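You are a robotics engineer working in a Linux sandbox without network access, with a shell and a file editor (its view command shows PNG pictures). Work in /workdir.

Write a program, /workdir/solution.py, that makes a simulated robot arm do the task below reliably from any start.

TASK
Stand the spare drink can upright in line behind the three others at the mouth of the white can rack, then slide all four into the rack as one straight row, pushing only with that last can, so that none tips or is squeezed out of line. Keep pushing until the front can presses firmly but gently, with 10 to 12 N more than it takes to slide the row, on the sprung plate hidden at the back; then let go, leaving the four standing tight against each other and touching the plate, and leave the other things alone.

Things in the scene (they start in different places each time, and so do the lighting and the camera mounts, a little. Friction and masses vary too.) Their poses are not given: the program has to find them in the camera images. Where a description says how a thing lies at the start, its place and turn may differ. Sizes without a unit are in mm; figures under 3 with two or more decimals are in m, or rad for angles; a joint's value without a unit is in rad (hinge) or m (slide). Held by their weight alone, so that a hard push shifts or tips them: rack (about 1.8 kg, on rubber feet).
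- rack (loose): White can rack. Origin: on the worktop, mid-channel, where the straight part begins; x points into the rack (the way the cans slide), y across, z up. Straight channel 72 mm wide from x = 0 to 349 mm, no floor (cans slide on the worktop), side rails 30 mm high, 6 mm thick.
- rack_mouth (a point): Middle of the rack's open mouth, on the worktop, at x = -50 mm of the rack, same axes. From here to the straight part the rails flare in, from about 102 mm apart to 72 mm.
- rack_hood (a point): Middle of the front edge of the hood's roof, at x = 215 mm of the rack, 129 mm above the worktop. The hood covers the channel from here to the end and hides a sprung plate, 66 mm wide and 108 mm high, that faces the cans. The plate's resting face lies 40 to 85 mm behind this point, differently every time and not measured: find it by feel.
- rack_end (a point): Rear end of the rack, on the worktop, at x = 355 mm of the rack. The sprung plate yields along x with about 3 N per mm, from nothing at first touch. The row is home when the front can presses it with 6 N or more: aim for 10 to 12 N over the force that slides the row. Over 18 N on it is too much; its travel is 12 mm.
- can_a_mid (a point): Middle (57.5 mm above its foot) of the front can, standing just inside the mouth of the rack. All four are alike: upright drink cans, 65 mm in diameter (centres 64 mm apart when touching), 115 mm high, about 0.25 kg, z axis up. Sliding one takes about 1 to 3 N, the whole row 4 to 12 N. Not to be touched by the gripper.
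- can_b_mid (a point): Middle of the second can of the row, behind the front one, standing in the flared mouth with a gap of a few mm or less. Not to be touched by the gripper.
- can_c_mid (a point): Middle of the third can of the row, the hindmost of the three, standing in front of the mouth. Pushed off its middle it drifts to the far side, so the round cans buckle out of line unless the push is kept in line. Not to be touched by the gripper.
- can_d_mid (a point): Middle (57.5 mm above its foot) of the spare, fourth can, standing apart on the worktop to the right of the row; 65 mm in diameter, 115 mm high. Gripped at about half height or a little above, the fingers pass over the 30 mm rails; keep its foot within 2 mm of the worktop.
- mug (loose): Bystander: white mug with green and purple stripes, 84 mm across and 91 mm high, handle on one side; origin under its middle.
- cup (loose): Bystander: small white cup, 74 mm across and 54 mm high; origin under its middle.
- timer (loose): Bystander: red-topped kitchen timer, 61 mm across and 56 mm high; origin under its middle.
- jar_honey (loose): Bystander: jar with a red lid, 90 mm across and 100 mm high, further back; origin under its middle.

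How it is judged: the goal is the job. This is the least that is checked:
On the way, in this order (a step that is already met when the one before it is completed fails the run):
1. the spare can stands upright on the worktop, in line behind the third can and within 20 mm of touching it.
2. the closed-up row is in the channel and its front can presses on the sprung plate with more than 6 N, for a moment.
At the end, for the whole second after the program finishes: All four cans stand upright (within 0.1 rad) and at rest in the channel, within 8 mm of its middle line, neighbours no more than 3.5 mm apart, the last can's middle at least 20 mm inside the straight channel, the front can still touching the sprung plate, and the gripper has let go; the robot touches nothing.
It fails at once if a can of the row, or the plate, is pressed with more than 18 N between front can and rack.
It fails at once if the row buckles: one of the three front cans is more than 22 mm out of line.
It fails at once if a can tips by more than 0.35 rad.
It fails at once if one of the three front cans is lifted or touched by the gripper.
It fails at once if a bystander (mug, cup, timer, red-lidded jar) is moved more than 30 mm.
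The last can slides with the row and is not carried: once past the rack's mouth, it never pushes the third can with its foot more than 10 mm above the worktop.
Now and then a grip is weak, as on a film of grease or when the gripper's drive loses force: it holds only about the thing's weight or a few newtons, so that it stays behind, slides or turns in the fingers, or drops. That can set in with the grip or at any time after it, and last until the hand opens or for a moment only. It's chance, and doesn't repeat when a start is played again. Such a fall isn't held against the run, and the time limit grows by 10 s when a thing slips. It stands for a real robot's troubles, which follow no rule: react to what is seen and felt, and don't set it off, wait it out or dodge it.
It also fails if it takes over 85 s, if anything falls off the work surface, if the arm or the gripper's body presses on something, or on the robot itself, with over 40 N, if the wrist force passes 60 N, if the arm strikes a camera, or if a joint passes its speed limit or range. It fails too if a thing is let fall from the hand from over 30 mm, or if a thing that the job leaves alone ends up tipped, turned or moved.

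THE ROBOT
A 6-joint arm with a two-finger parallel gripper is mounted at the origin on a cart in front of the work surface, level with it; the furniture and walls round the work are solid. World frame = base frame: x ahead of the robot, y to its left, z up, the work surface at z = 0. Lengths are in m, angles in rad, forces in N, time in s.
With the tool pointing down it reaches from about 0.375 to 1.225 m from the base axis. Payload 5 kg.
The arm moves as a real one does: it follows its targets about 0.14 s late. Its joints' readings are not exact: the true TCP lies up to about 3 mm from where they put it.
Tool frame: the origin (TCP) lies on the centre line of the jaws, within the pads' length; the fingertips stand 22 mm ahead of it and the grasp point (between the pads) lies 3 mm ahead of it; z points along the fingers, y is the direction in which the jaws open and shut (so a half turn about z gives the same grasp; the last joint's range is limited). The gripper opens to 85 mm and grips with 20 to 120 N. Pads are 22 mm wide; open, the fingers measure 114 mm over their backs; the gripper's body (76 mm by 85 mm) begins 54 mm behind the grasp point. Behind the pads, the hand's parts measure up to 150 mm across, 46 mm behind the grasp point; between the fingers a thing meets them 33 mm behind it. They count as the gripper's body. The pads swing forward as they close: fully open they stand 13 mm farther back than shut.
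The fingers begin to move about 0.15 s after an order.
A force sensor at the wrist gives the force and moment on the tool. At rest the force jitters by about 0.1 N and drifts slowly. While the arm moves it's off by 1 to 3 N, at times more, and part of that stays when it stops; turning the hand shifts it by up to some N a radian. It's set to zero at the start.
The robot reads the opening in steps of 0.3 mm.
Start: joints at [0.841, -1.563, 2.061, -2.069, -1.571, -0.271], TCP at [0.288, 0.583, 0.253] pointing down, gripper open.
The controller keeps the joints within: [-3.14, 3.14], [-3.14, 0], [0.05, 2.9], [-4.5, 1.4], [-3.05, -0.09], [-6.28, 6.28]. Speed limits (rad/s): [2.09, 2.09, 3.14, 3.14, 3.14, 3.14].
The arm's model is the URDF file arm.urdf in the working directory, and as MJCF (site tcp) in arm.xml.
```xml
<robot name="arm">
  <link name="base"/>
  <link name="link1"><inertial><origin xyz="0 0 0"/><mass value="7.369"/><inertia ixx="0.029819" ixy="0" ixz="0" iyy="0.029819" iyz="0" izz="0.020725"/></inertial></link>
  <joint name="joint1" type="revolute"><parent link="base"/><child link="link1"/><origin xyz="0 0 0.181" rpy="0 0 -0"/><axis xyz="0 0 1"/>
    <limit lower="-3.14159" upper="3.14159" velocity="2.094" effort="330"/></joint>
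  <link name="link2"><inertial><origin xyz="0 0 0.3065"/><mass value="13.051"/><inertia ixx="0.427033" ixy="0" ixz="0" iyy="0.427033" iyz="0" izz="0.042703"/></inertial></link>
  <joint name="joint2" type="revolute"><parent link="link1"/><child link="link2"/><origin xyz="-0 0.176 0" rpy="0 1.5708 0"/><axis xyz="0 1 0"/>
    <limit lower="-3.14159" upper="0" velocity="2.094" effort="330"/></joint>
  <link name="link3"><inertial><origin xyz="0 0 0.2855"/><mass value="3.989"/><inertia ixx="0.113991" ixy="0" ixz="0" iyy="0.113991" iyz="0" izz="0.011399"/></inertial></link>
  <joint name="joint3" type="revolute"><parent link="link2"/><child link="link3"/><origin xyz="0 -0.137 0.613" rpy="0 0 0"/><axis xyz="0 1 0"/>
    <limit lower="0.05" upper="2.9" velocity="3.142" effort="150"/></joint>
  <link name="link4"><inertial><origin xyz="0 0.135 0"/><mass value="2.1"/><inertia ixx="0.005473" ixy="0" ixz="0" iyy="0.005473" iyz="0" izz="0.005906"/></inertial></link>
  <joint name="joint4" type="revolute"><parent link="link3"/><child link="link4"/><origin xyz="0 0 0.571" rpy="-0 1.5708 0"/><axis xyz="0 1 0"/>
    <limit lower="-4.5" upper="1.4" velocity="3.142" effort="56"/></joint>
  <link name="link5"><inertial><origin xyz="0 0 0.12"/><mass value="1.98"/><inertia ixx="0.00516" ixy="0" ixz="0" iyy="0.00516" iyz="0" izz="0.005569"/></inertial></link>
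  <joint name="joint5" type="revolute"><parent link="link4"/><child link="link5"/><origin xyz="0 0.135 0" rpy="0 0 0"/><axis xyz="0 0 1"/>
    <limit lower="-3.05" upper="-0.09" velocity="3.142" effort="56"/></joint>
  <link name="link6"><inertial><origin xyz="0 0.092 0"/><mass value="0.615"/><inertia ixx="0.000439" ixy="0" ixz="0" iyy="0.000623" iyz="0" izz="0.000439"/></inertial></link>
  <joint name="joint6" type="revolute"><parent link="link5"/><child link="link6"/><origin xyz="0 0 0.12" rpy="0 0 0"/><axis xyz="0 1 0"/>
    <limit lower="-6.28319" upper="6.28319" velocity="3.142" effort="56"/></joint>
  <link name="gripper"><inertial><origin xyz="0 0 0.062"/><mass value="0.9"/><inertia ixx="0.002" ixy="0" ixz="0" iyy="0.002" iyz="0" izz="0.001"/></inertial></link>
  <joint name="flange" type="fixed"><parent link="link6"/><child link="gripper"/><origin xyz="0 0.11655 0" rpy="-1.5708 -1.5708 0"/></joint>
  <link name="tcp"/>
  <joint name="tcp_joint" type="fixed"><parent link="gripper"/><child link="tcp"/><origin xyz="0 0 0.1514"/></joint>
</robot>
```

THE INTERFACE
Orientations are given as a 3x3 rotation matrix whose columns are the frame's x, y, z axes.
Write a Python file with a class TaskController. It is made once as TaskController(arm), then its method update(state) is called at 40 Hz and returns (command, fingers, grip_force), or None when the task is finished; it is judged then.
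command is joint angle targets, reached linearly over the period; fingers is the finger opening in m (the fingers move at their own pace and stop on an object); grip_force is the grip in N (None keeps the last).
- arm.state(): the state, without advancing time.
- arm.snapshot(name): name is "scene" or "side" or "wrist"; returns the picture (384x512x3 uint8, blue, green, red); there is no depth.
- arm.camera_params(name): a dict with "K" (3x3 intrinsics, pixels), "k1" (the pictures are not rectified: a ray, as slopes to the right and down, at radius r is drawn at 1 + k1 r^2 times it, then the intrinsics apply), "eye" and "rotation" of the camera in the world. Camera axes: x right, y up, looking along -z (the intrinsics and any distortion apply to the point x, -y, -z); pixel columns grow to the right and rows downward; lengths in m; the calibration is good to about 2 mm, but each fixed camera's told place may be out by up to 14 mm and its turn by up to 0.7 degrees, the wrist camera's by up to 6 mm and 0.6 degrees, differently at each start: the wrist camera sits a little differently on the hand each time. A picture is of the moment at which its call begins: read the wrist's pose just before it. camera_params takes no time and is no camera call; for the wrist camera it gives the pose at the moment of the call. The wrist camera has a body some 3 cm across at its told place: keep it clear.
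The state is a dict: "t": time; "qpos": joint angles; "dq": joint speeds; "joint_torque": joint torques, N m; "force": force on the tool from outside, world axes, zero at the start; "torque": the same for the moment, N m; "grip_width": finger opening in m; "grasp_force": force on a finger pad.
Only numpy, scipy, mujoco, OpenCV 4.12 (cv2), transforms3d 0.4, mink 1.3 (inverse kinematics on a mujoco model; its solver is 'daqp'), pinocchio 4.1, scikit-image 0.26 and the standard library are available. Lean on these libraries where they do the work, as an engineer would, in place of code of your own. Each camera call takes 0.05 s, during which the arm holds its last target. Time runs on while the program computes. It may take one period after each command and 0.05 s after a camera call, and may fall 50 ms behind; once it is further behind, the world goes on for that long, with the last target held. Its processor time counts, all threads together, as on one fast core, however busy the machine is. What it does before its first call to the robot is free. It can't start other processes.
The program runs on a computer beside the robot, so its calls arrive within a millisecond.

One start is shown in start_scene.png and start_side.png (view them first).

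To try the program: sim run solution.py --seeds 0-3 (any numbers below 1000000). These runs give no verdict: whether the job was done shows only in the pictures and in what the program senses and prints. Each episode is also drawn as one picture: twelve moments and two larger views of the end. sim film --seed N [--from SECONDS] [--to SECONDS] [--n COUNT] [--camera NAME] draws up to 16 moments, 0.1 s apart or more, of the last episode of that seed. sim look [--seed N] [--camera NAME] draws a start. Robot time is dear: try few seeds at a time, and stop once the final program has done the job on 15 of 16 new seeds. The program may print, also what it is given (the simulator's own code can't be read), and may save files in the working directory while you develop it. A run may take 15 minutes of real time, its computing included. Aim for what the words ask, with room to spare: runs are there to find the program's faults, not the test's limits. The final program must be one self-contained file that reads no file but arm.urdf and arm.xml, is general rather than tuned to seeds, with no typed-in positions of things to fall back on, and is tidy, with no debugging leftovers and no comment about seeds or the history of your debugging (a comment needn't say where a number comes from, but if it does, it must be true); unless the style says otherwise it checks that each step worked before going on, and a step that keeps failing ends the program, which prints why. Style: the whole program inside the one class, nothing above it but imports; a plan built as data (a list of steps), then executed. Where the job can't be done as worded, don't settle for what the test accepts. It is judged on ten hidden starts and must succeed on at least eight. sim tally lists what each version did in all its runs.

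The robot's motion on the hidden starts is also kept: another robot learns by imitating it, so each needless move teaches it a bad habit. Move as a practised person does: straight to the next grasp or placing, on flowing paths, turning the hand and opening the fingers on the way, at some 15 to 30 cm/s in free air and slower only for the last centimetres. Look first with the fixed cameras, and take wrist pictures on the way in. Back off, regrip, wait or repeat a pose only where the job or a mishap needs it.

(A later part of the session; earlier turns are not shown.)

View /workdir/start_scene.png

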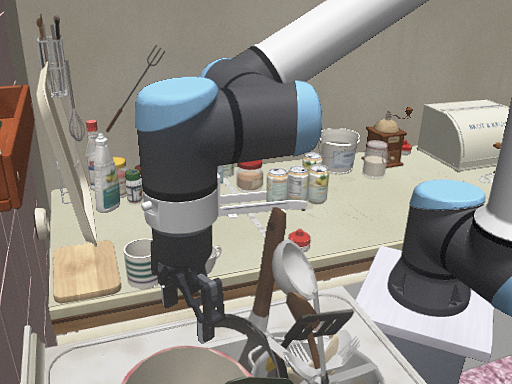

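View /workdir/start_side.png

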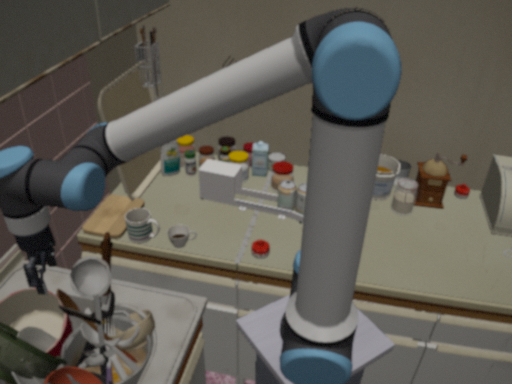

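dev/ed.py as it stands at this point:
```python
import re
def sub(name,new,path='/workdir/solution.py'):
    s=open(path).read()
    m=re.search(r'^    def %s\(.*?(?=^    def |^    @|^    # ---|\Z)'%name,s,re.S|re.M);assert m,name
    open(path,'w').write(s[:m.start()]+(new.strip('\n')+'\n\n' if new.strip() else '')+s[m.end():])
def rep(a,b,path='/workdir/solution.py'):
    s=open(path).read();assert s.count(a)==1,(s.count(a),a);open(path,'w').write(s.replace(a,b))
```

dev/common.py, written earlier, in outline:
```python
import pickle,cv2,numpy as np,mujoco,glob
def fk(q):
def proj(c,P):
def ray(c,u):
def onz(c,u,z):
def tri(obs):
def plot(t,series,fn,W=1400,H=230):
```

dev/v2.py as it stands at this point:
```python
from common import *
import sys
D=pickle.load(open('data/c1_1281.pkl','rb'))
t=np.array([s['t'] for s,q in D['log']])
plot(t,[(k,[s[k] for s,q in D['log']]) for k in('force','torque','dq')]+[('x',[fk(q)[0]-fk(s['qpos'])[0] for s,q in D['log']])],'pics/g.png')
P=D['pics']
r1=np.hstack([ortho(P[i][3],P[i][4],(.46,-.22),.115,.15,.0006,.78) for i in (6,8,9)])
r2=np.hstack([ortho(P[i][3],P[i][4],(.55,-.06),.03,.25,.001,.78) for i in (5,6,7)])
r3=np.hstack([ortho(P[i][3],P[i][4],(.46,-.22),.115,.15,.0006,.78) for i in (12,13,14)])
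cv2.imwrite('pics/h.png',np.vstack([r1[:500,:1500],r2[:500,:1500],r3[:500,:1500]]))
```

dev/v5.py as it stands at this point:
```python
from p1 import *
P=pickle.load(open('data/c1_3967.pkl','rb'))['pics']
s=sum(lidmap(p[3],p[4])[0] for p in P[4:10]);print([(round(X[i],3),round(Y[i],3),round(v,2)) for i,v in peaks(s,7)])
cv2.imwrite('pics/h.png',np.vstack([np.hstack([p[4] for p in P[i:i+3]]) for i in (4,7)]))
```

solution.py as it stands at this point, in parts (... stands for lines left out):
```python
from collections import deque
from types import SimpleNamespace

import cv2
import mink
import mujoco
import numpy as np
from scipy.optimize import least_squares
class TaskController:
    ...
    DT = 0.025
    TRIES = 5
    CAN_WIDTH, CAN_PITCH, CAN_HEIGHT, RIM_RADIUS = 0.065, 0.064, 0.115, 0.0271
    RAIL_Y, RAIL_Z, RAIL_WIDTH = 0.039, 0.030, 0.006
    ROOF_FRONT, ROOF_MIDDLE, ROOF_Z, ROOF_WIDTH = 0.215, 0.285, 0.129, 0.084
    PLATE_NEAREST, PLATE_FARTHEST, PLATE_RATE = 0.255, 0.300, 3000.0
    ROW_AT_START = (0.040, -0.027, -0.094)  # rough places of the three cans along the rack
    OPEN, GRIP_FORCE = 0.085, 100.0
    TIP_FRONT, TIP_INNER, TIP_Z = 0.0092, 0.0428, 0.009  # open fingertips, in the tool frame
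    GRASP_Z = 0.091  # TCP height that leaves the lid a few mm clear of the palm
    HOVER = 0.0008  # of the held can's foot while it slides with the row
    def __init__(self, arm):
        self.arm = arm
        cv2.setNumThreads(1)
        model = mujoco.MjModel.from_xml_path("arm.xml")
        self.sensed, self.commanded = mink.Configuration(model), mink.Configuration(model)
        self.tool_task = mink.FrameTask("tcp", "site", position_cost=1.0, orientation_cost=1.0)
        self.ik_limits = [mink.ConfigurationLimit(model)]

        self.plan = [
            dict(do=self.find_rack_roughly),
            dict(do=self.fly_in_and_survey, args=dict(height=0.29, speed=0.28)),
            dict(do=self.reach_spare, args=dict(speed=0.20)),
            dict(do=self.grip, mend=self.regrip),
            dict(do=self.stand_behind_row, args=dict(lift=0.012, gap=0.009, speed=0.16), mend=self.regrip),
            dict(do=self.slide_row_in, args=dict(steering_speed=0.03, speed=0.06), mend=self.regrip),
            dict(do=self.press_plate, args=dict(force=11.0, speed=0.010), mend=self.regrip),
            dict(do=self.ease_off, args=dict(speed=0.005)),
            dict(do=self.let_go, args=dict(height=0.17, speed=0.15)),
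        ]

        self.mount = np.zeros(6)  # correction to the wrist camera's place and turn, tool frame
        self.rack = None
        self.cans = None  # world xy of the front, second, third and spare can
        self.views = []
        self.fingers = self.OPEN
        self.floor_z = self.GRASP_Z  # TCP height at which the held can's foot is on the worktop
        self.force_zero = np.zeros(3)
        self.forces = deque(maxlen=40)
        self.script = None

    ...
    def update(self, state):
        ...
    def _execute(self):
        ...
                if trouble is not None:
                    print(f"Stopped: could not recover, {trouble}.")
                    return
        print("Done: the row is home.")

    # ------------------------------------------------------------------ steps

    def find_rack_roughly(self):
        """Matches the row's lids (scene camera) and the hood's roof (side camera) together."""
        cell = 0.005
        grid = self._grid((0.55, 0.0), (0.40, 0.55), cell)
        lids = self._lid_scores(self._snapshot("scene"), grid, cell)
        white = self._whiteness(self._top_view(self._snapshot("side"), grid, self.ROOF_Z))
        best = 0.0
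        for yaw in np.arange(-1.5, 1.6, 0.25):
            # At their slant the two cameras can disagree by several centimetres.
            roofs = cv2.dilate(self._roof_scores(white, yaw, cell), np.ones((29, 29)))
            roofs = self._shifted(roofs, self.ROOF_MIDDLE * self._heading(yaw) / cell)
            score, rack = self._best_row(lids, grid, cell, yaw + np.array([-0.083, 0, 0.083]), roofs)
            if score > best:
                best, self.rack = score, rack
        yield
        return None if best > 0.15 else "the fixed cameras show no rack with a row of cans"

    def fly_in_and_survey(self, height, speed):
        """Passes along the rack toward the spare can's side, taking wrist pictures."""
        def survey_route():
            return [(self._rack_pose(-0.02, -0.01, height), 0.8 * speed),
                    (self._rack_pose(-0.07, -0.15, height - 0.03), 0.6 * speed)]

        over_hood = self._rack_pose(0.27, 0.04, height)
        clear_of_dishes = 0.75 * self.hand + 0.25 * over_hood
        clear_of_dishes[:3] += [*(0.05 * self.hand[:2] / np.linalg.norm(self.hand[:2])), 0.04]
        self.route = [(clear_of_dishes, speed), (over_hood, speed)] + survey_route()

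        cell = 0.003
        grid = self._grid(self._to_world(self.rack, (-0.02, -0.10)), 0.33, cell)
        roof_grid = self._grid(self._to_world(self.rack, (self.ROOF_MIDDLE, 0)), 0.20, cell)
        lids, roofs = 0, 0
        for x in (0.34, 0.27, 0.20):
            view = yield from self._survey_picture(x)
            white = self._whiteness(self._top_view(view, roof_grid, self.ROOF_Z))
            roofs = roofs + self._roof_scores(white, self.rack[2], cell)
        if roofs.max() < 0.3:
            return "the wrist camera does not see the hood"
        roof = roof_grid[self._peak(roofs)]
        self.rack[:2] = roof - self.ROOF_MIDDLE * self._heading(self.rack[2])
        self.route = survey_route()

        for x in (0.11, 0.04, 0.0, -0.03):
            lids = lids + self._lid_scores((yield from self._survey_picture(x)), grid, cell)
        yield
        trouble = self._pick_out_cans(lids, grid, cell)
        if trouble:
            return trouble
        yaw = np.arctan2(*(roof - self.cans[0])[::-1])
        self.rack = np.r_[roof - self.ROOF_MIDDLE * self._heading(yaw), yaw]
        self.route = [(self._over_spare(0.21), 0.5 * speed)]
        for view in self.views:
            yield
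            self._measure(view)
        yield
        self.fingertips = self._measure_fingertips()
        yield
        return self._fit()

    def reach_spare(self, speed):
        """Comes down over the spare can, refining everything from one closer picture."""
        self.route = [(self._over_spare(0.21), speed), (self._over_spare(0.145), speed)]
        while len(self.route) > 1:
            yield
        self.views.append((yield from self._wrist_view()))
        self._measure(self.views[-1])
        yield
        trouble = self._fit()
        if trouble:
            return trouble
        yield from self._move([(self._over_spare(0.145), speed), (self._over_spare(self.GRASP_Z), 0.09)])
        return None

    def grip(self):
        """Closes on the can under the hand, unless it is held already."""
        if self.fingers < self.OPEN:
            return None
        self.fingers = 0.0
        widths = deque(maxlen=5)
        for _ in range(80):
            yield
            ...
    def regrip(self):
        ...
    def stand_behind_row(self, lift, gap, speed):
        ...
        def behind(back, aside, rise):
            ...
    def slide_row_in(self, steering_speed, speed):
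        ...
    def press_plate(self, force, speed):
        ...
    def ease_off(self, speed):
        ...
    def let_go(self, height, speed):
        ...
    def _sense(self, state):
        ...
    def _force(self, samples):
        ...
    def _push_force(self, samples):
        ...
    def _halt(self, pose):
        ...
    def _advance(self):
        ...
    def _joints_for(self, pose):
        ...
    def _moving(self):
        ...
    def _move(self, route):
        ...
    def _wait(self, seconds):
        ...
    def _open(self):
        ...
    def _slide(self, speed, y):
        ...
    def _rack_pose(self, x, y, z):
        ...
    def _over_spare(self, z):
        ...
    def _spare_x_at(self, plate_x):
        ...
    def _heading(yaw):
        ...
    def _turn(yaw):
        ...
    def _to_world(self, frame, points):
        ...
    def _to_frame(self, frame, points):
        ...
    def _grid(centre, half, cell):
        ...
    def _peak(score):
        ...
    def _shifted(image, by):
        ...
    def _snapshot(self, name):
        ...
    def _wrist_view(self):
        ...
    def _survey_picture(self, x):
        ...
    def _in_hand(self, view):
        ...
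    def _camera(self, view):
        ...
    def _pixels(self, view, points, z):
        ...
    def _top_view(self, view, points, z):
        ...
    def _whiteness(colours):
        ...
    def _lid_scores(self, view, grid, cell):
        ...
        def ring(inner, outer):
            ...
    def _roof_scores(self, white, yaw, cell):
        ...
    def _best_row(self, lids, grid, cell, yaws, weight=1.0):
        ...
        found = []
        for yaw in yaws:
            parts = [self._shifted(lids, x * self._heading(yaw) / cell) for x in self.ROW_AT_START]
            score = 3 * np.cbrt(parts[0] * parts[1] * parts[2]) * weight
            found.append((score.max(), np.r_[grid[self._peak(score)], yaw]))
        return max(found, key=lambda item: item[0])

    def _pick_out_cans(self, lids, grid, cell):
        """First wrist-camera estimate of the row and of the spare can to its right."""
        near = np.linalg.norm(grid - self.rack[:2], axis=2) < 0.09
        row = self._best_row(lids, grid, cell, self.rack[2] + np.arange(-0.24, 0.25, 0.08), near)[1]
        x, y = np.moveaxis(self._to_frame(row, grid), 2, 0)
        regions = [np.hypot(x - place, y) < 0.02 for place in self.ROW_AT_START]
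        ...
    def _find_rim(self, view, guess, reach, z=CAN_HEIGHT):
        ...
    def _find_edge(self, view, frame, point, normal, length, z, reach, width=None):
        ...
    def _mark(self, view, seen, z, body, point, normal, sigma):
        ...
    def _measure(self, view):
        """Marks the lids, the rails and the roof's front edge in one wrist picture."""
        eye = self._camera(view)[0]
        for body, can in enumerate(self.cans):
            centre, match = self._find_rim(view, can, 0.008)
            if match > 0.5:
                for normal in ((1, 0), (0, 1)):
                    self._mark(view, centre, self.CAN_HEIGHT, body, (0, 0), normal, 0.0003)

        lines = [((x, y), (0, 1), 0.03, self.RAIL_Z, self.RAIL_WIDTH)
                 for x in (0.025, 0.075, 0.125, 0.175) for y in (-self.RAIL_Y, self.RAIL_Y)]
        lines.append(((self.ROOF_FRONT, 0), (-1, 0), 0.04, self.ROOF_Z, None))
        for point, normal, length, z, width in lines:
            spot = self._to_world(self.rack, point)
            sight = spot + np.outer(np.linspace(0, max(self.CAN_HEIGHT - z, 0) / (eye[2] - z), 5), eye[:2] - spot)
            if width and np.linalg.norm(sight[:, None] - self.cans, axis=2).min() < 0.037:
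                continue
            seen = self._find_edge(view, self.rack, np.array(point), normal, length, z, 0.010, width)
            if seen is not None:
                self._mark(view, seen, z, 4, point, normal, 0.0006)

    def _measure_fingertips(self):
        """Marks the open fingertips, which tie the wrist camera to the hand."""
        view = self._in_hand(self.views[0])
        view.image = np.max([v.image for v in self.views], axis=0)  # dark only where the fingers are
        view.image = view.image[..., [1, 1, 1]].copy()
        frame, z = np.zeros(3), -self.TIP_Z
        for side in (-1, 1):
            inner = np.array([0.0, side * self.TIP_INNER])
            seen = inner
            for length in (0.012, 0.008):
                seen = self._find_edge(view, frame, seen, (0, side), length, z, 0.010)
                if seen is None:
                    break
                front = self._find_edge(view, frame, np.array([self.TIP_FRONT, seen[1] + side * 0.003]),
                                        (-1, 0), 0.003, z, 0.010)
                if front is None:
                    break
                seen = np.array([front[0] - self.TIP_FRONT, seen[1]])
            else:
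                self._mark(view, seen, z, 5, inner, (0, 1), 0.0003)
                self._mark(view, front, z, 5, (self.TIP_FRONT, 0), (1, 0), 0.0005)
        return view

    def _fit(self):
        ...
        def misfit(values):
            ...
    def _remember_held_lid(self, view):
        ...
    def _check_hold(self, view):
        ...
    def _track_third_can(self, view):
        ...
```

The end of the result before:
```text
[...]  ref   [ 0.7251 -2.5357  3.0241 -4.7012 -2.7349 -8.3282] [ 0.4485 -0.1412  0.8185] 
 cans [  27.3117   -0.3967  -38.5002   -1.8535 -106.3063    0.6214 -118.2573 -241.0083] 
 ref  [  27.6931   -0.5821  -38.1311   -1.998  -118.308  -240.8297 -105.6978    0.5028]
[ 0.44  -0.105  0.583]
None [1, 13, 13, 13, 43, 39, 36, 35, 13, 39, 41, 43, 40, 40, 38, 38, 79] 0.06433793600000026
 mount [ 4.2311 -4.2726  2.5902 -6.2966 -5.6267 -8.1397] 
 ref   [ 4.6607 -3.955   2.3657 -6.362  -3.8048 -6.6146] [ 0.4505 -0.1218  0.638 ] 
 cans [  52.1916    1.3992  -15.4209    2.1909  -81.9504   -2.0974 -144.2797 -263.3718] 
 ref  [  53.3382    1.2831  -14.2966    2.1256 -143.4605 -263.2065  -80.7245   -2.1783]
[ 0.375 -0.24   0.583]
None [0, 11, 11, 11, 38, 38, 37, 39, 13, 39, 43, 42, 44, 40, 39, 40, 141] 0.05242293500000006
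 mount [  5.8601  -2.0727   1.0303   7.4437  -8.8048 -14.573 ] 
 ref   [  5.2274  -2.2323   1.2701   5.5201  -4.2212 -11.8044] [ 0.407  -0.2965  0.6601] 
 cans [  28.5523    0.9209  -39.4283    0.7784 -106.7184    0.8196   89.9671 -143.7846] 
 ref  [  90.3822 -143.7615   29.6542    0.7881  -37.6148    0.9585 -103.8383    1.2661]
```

```bash
cd /workdir; cat > dev/e2.py <<'E'
from ed import *
sub('fly_in_and_survey','''
    def fly_in_and_survey(self, height, speed):
        """Passes along the rack until the wrist camera has seen the hood and all four cans."""
        def survey_route():
            return [(self._rack_pose(0.08, -0.02, height), 0.8 * speed),
                    (self._rack_pose(-0.08, -0.16, height - 0.02), 0.6 * speed)]

        over_hood = self._rack_pose(0.29, 0.04, height)
        clear_of_dishes = 0.75 * self.hand + 0.25 * over_hood
        clear_of_dishes[:3] += [*(0.05 * self.hand[:2] / np.linalg.norm(self.hand[:2])), 0.04]
        self.route = [(clear_of_dishes, speed), (over_hood, speed)] + survey_route()

        cell, roofs = 0.003, 0
        grid = self._grid(self._to_world(self.rack, (self.ROOF_MIDDLE, 0)), 0.20, cell)
        for x in (0.33, 0.25):
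            view = yield from self._survey_picture(x)
            white = self._whiteness(self._top_view(view, grid, self.ROOF_Z))
            roofs = roofs + self._roof_scores(white, self.rack[2], cell)
        if roofs.max() < 0.25:
            return "the wrist camera does not see the hood"
        roof = grid[self._peak(roofs)]
        self.rack[:2] = roof - self.ROOF_MIDDLE * self._heading(self.rack[2])
        self.route = survey_route()

        lids = []
        for x in (0.18, 0.13, 0.08, 0.04, 0.0, -0.04, -0.08):
            view = yield from self._survey_picture(x)
            yield from self._collect_lids(view, lids)
            y = self._to_frame(self.rack, np.reshape(lids, (-1, 2)))[:, 1]
            row = sorted((lid for lid, side in zip(lids, y) if abs(side) < 0.07), key=lambda lid: np.linalg.norm(lid - roof))
            spare = [lid for lid, side in zip(lids, y) if side <= -0.07]
            if len(row) == 3 and len(spare) == 1:
                break
        else:
            return "the wrist camera does not see a row of three cans and a spare"
        self.cans = np.array(row + spare)
        yaw = np.arctan2(*(roof - self.cans[0])[::-1])
        self.rack = np.r_[roof - self.ROOF_MIDDLE * self._heading(yaw), yaw]
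        return None
''')
sub('reach_spare','''
    def reach_spare(self, speed):
        """Comes down round the spare can, working out exactly where things are on the way."""
        self.route = [(self._over_spare(0.22), speed), (self._over_spare(0.15), 0.6 * speed)]
        for view in self.views:
            yield from self._measure(view)
        self.fingertips = self._measure_fingertips()
        while len(self.route) > 1:
            yield
        self.views.append((yield from self._wrist_view()))
        yield from self._measure(self.views[-1])
        trouble = self._fit()
        if trouble:
            return trouble
        yield from self._move([(self._over_spare(0.15), 0.6 * speed), (self._over_spare(self.GRASP_Z), 0.09)])
        return None
''')
sub('_pick_out_cans','''
    def _collect_lids(self, view, lids):
        """Adds the lids that this picture shows for the first time."""
        cell = 0.004
        grid = self._grid(self._to_world(self.rack, (0.0, -0.12)), 0.30, cell)
        score = self._lid_scores(view, grid, cell)
        peaks = (score > 0.2) & (score == cv2.dilate(score, np.ones((15, 15))))
        for guess in grid[peaks]:
            if all(np.linalg.norm(guess - lid) > 0.04 for lid in lids):
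                yield
                centre, match = self._find_rim(view, guess, 0.008)
                if match > 0.5:
                    lids.append(centre)
''')
sub('_best_row','')
sub('find_rack_roughly','''
    def find_rack_roughly(self):
        """Matches the row's lids (scene camera) and the hood's roof (side camera) together."""
        cell = 0.005
        grid = self._grid((0.55, 0.0), (0.40, 0.55), cell)
        lids = cv2.dilate(self._lid_scores(self._snapshot("scene"), grid, cell), np.ones((3, 3)))
        white = self._whiteness(self._top_view(self._snapshot("side"), grid, self.ROOF_Z))
        best = 0.0
        for rough_yaw in np.arange(-1.5, 1.6, 0.25):
            # At their slant the two cameras can disagree by several centimetres.
            roofs = cv2.dilate(self._roof_scores(white, rough_yaw, cell), np.ones((33, 33)))
            for yaw in rough_yaw + np.array([-0.083, 0.0, 0.083]):
                along = self._heading(yaw) / cell
                row = np.cbrt(np.prod([self._shifted(lids, x * along) for x in self.ROW_AT_START], axis=0))
                score = row * self._shifted(roofs, self.ROOF_MIDDLE * along)
                if score.max() > best:
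                    best, self.rack = score.max(), np.r_[grid[self._peak(score)], yaw]
        yield
        return None if best > 0.05 else "the fixed cameras show no rack with a row of cans"
''')
rep('''                    self._mark(view, centre, self.CAN_HEIGHT, body, (0, 0), normal, 0.0003)

''','''                    self._mark(view, centre, self.CAN_HEIGHT, body, (0, 0), normal, 0.0003)
        yield

''')
rep('''                self._mark(view, seen, z, 4, point, normal, 0.0006)
''','''                self._mark(view, seen, z, 4, point, normal, 0.0006)
        yield
''')
rep('''        view.image = np.max([v.image for v in self.views], axis=0)  # dark only where the fingers are
        view.image = view.image[..., [1, 1, 1]].copy()
''','''        brightest = reduce(cv2.max, (cv2.extractChannel(v.image, 1) for v in self.views))
        view.image = cv2.merge([brightest] * 3)  # dark only where the fingers are
''')
rep('from types','from functools import reduce\nfrom types')
rep('height=0.29','height=0.32')
E
cd dev; python e2.py; cd ..; cat > dev/go.sh <<'E'
cd /workdir; cat solution.py dev/tail.py $2 > dev/logged.py; sim run dev/logged.py --seeds $1
E
bash dev/go.sh 0-1
```

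```text
seed 0: ran (24.95 s, 0.17 s of it while the program computed)
  peaks (forces smoothed over 0.04 s; joint_speed as a share of its limit): {'wrist_N': 28.62, 'joint_speed': 0.22}
  printed:
    Pressed with 11.4 N over 11.7 N of sliding force.
    Done: the row is home.
    key 3244 [(0.0, 'find_rack_roughly'), (0.2, 'fly_in_and_survey'), (4.2, 'reach_spare'), (7.1, 'grip'), (7.7, 'stand_behind_row'), (11.5, 'slide_row_in'), (16.7, 'press_plate'), (21.8, 'ease_off'), (22.2, 'let_go')]
seed 1: ran (25.27 s, 0.17 s of it while the program computed)
  peaks (forces smoothed over 0.04 s; joint_speed as a share of its limit): {'wrist_N': 18.62, 'joint_speed': 0.24}
  printed:
    Pressed with 11.2 N over 8.7 N of sliding force.
    Done: the row is home.
    key 1281 [(0.0, 'find_rack_roughly'), (0.3, 'fly_in_and_survey'), (4.8, 'reach_spare'), (6.9, 'grip'), (7.5, 'stand_behind_row'), (11.0, 'slide_row_in'), (16.1, 'press_plate'), (22.0, 'ease_off'), (22.6, 'let_go')]
seed 0 drawn, picture: /workdir/pics/film_12_0.png
seed 1 drawn, picture: /workdir/pics/film_12_1.png
2 run
```

```bash
cd /workdir; cat > dev/an.py <<'E'
from common import *
import sys
D=pickle.load(open(f'data/r_{sys.argv[1]}.pkl','rb'));rk=D['rack'];c,s=np.cos(rk[2]),np.sin(rk[2]);R=np.array([[c,-s,0],[s,c,0],[0,0,1]]);o=np.r_[rk[:2],0]
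t0=float(sys.argv[2]) if len(sys.argv)>2 else [a for a,b in D['E'] if b=='grip'][0]
t1=float(sys.argv[3]) if len(sys.argv)>3 else 1e9
L=[l for l in D['L'] if t0<=l['t']<=t1];t=[l['t'] for l in L];H=np.array([(l['hand'][:3]-o)@R for l in L])*1e3;C=np.array([(np.r_[l['cans'][2],0]-o)@R for l in L])*1e3
plot(t,[('force',[l['force']@R for l in L]),('torque',[l['torque']@R for l in L]),('x',H[:,0]),('y hand, y c',np.clip(np.c_[H[:,1],C[:,1]],-12,12)),('z',np.clip(H[:,2],85,95)),('width',np.clip([l['grip_width']*1e3 for l in L],60,68)),('grasp',[l['grasp_force'] for l in L])],'pics/g.png',H=190)
V=[v for v in D['V'] if t0<=v['t']<=t1];V=[V[int(i)] for i in np.linspace(0,len(V)-1,12)]
ims=[cv2.putText(v['image'].copy(),f"{v['t']:.2f} {v['step']}",(5,20),0,.6,(0,0,255),2) for v in V]
cv2.imwrite('pics/h.png',np.vstack([np.hstack(ims[i:i+3]) for i in range(0,12,3)]))
print(D['mount']*1e3,rk,D['floor'],[(round(l['t'],1),round(l['cpu']*1e3)) for l in D['L'] if l['cpu']>.05])
E
python dev/an.py 3244
```

View /workdir/pics/g.png

View /workdir/pics/h.png

View /workdir/pics/film_12_0.png

```text
[  3.6301  -5.0333   1.8983 -11.4492   3.3711  -7.2922] [ 0.4713 -0.1078  0.6347] 0.09085419878706527 [(0.0, 372), (3.6, 87), (3.8, 57), (4.1, 53), (4.2, 54), (5.4, 55), (5.5, 61), (14.1, 61), (14.6, 78)]
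```

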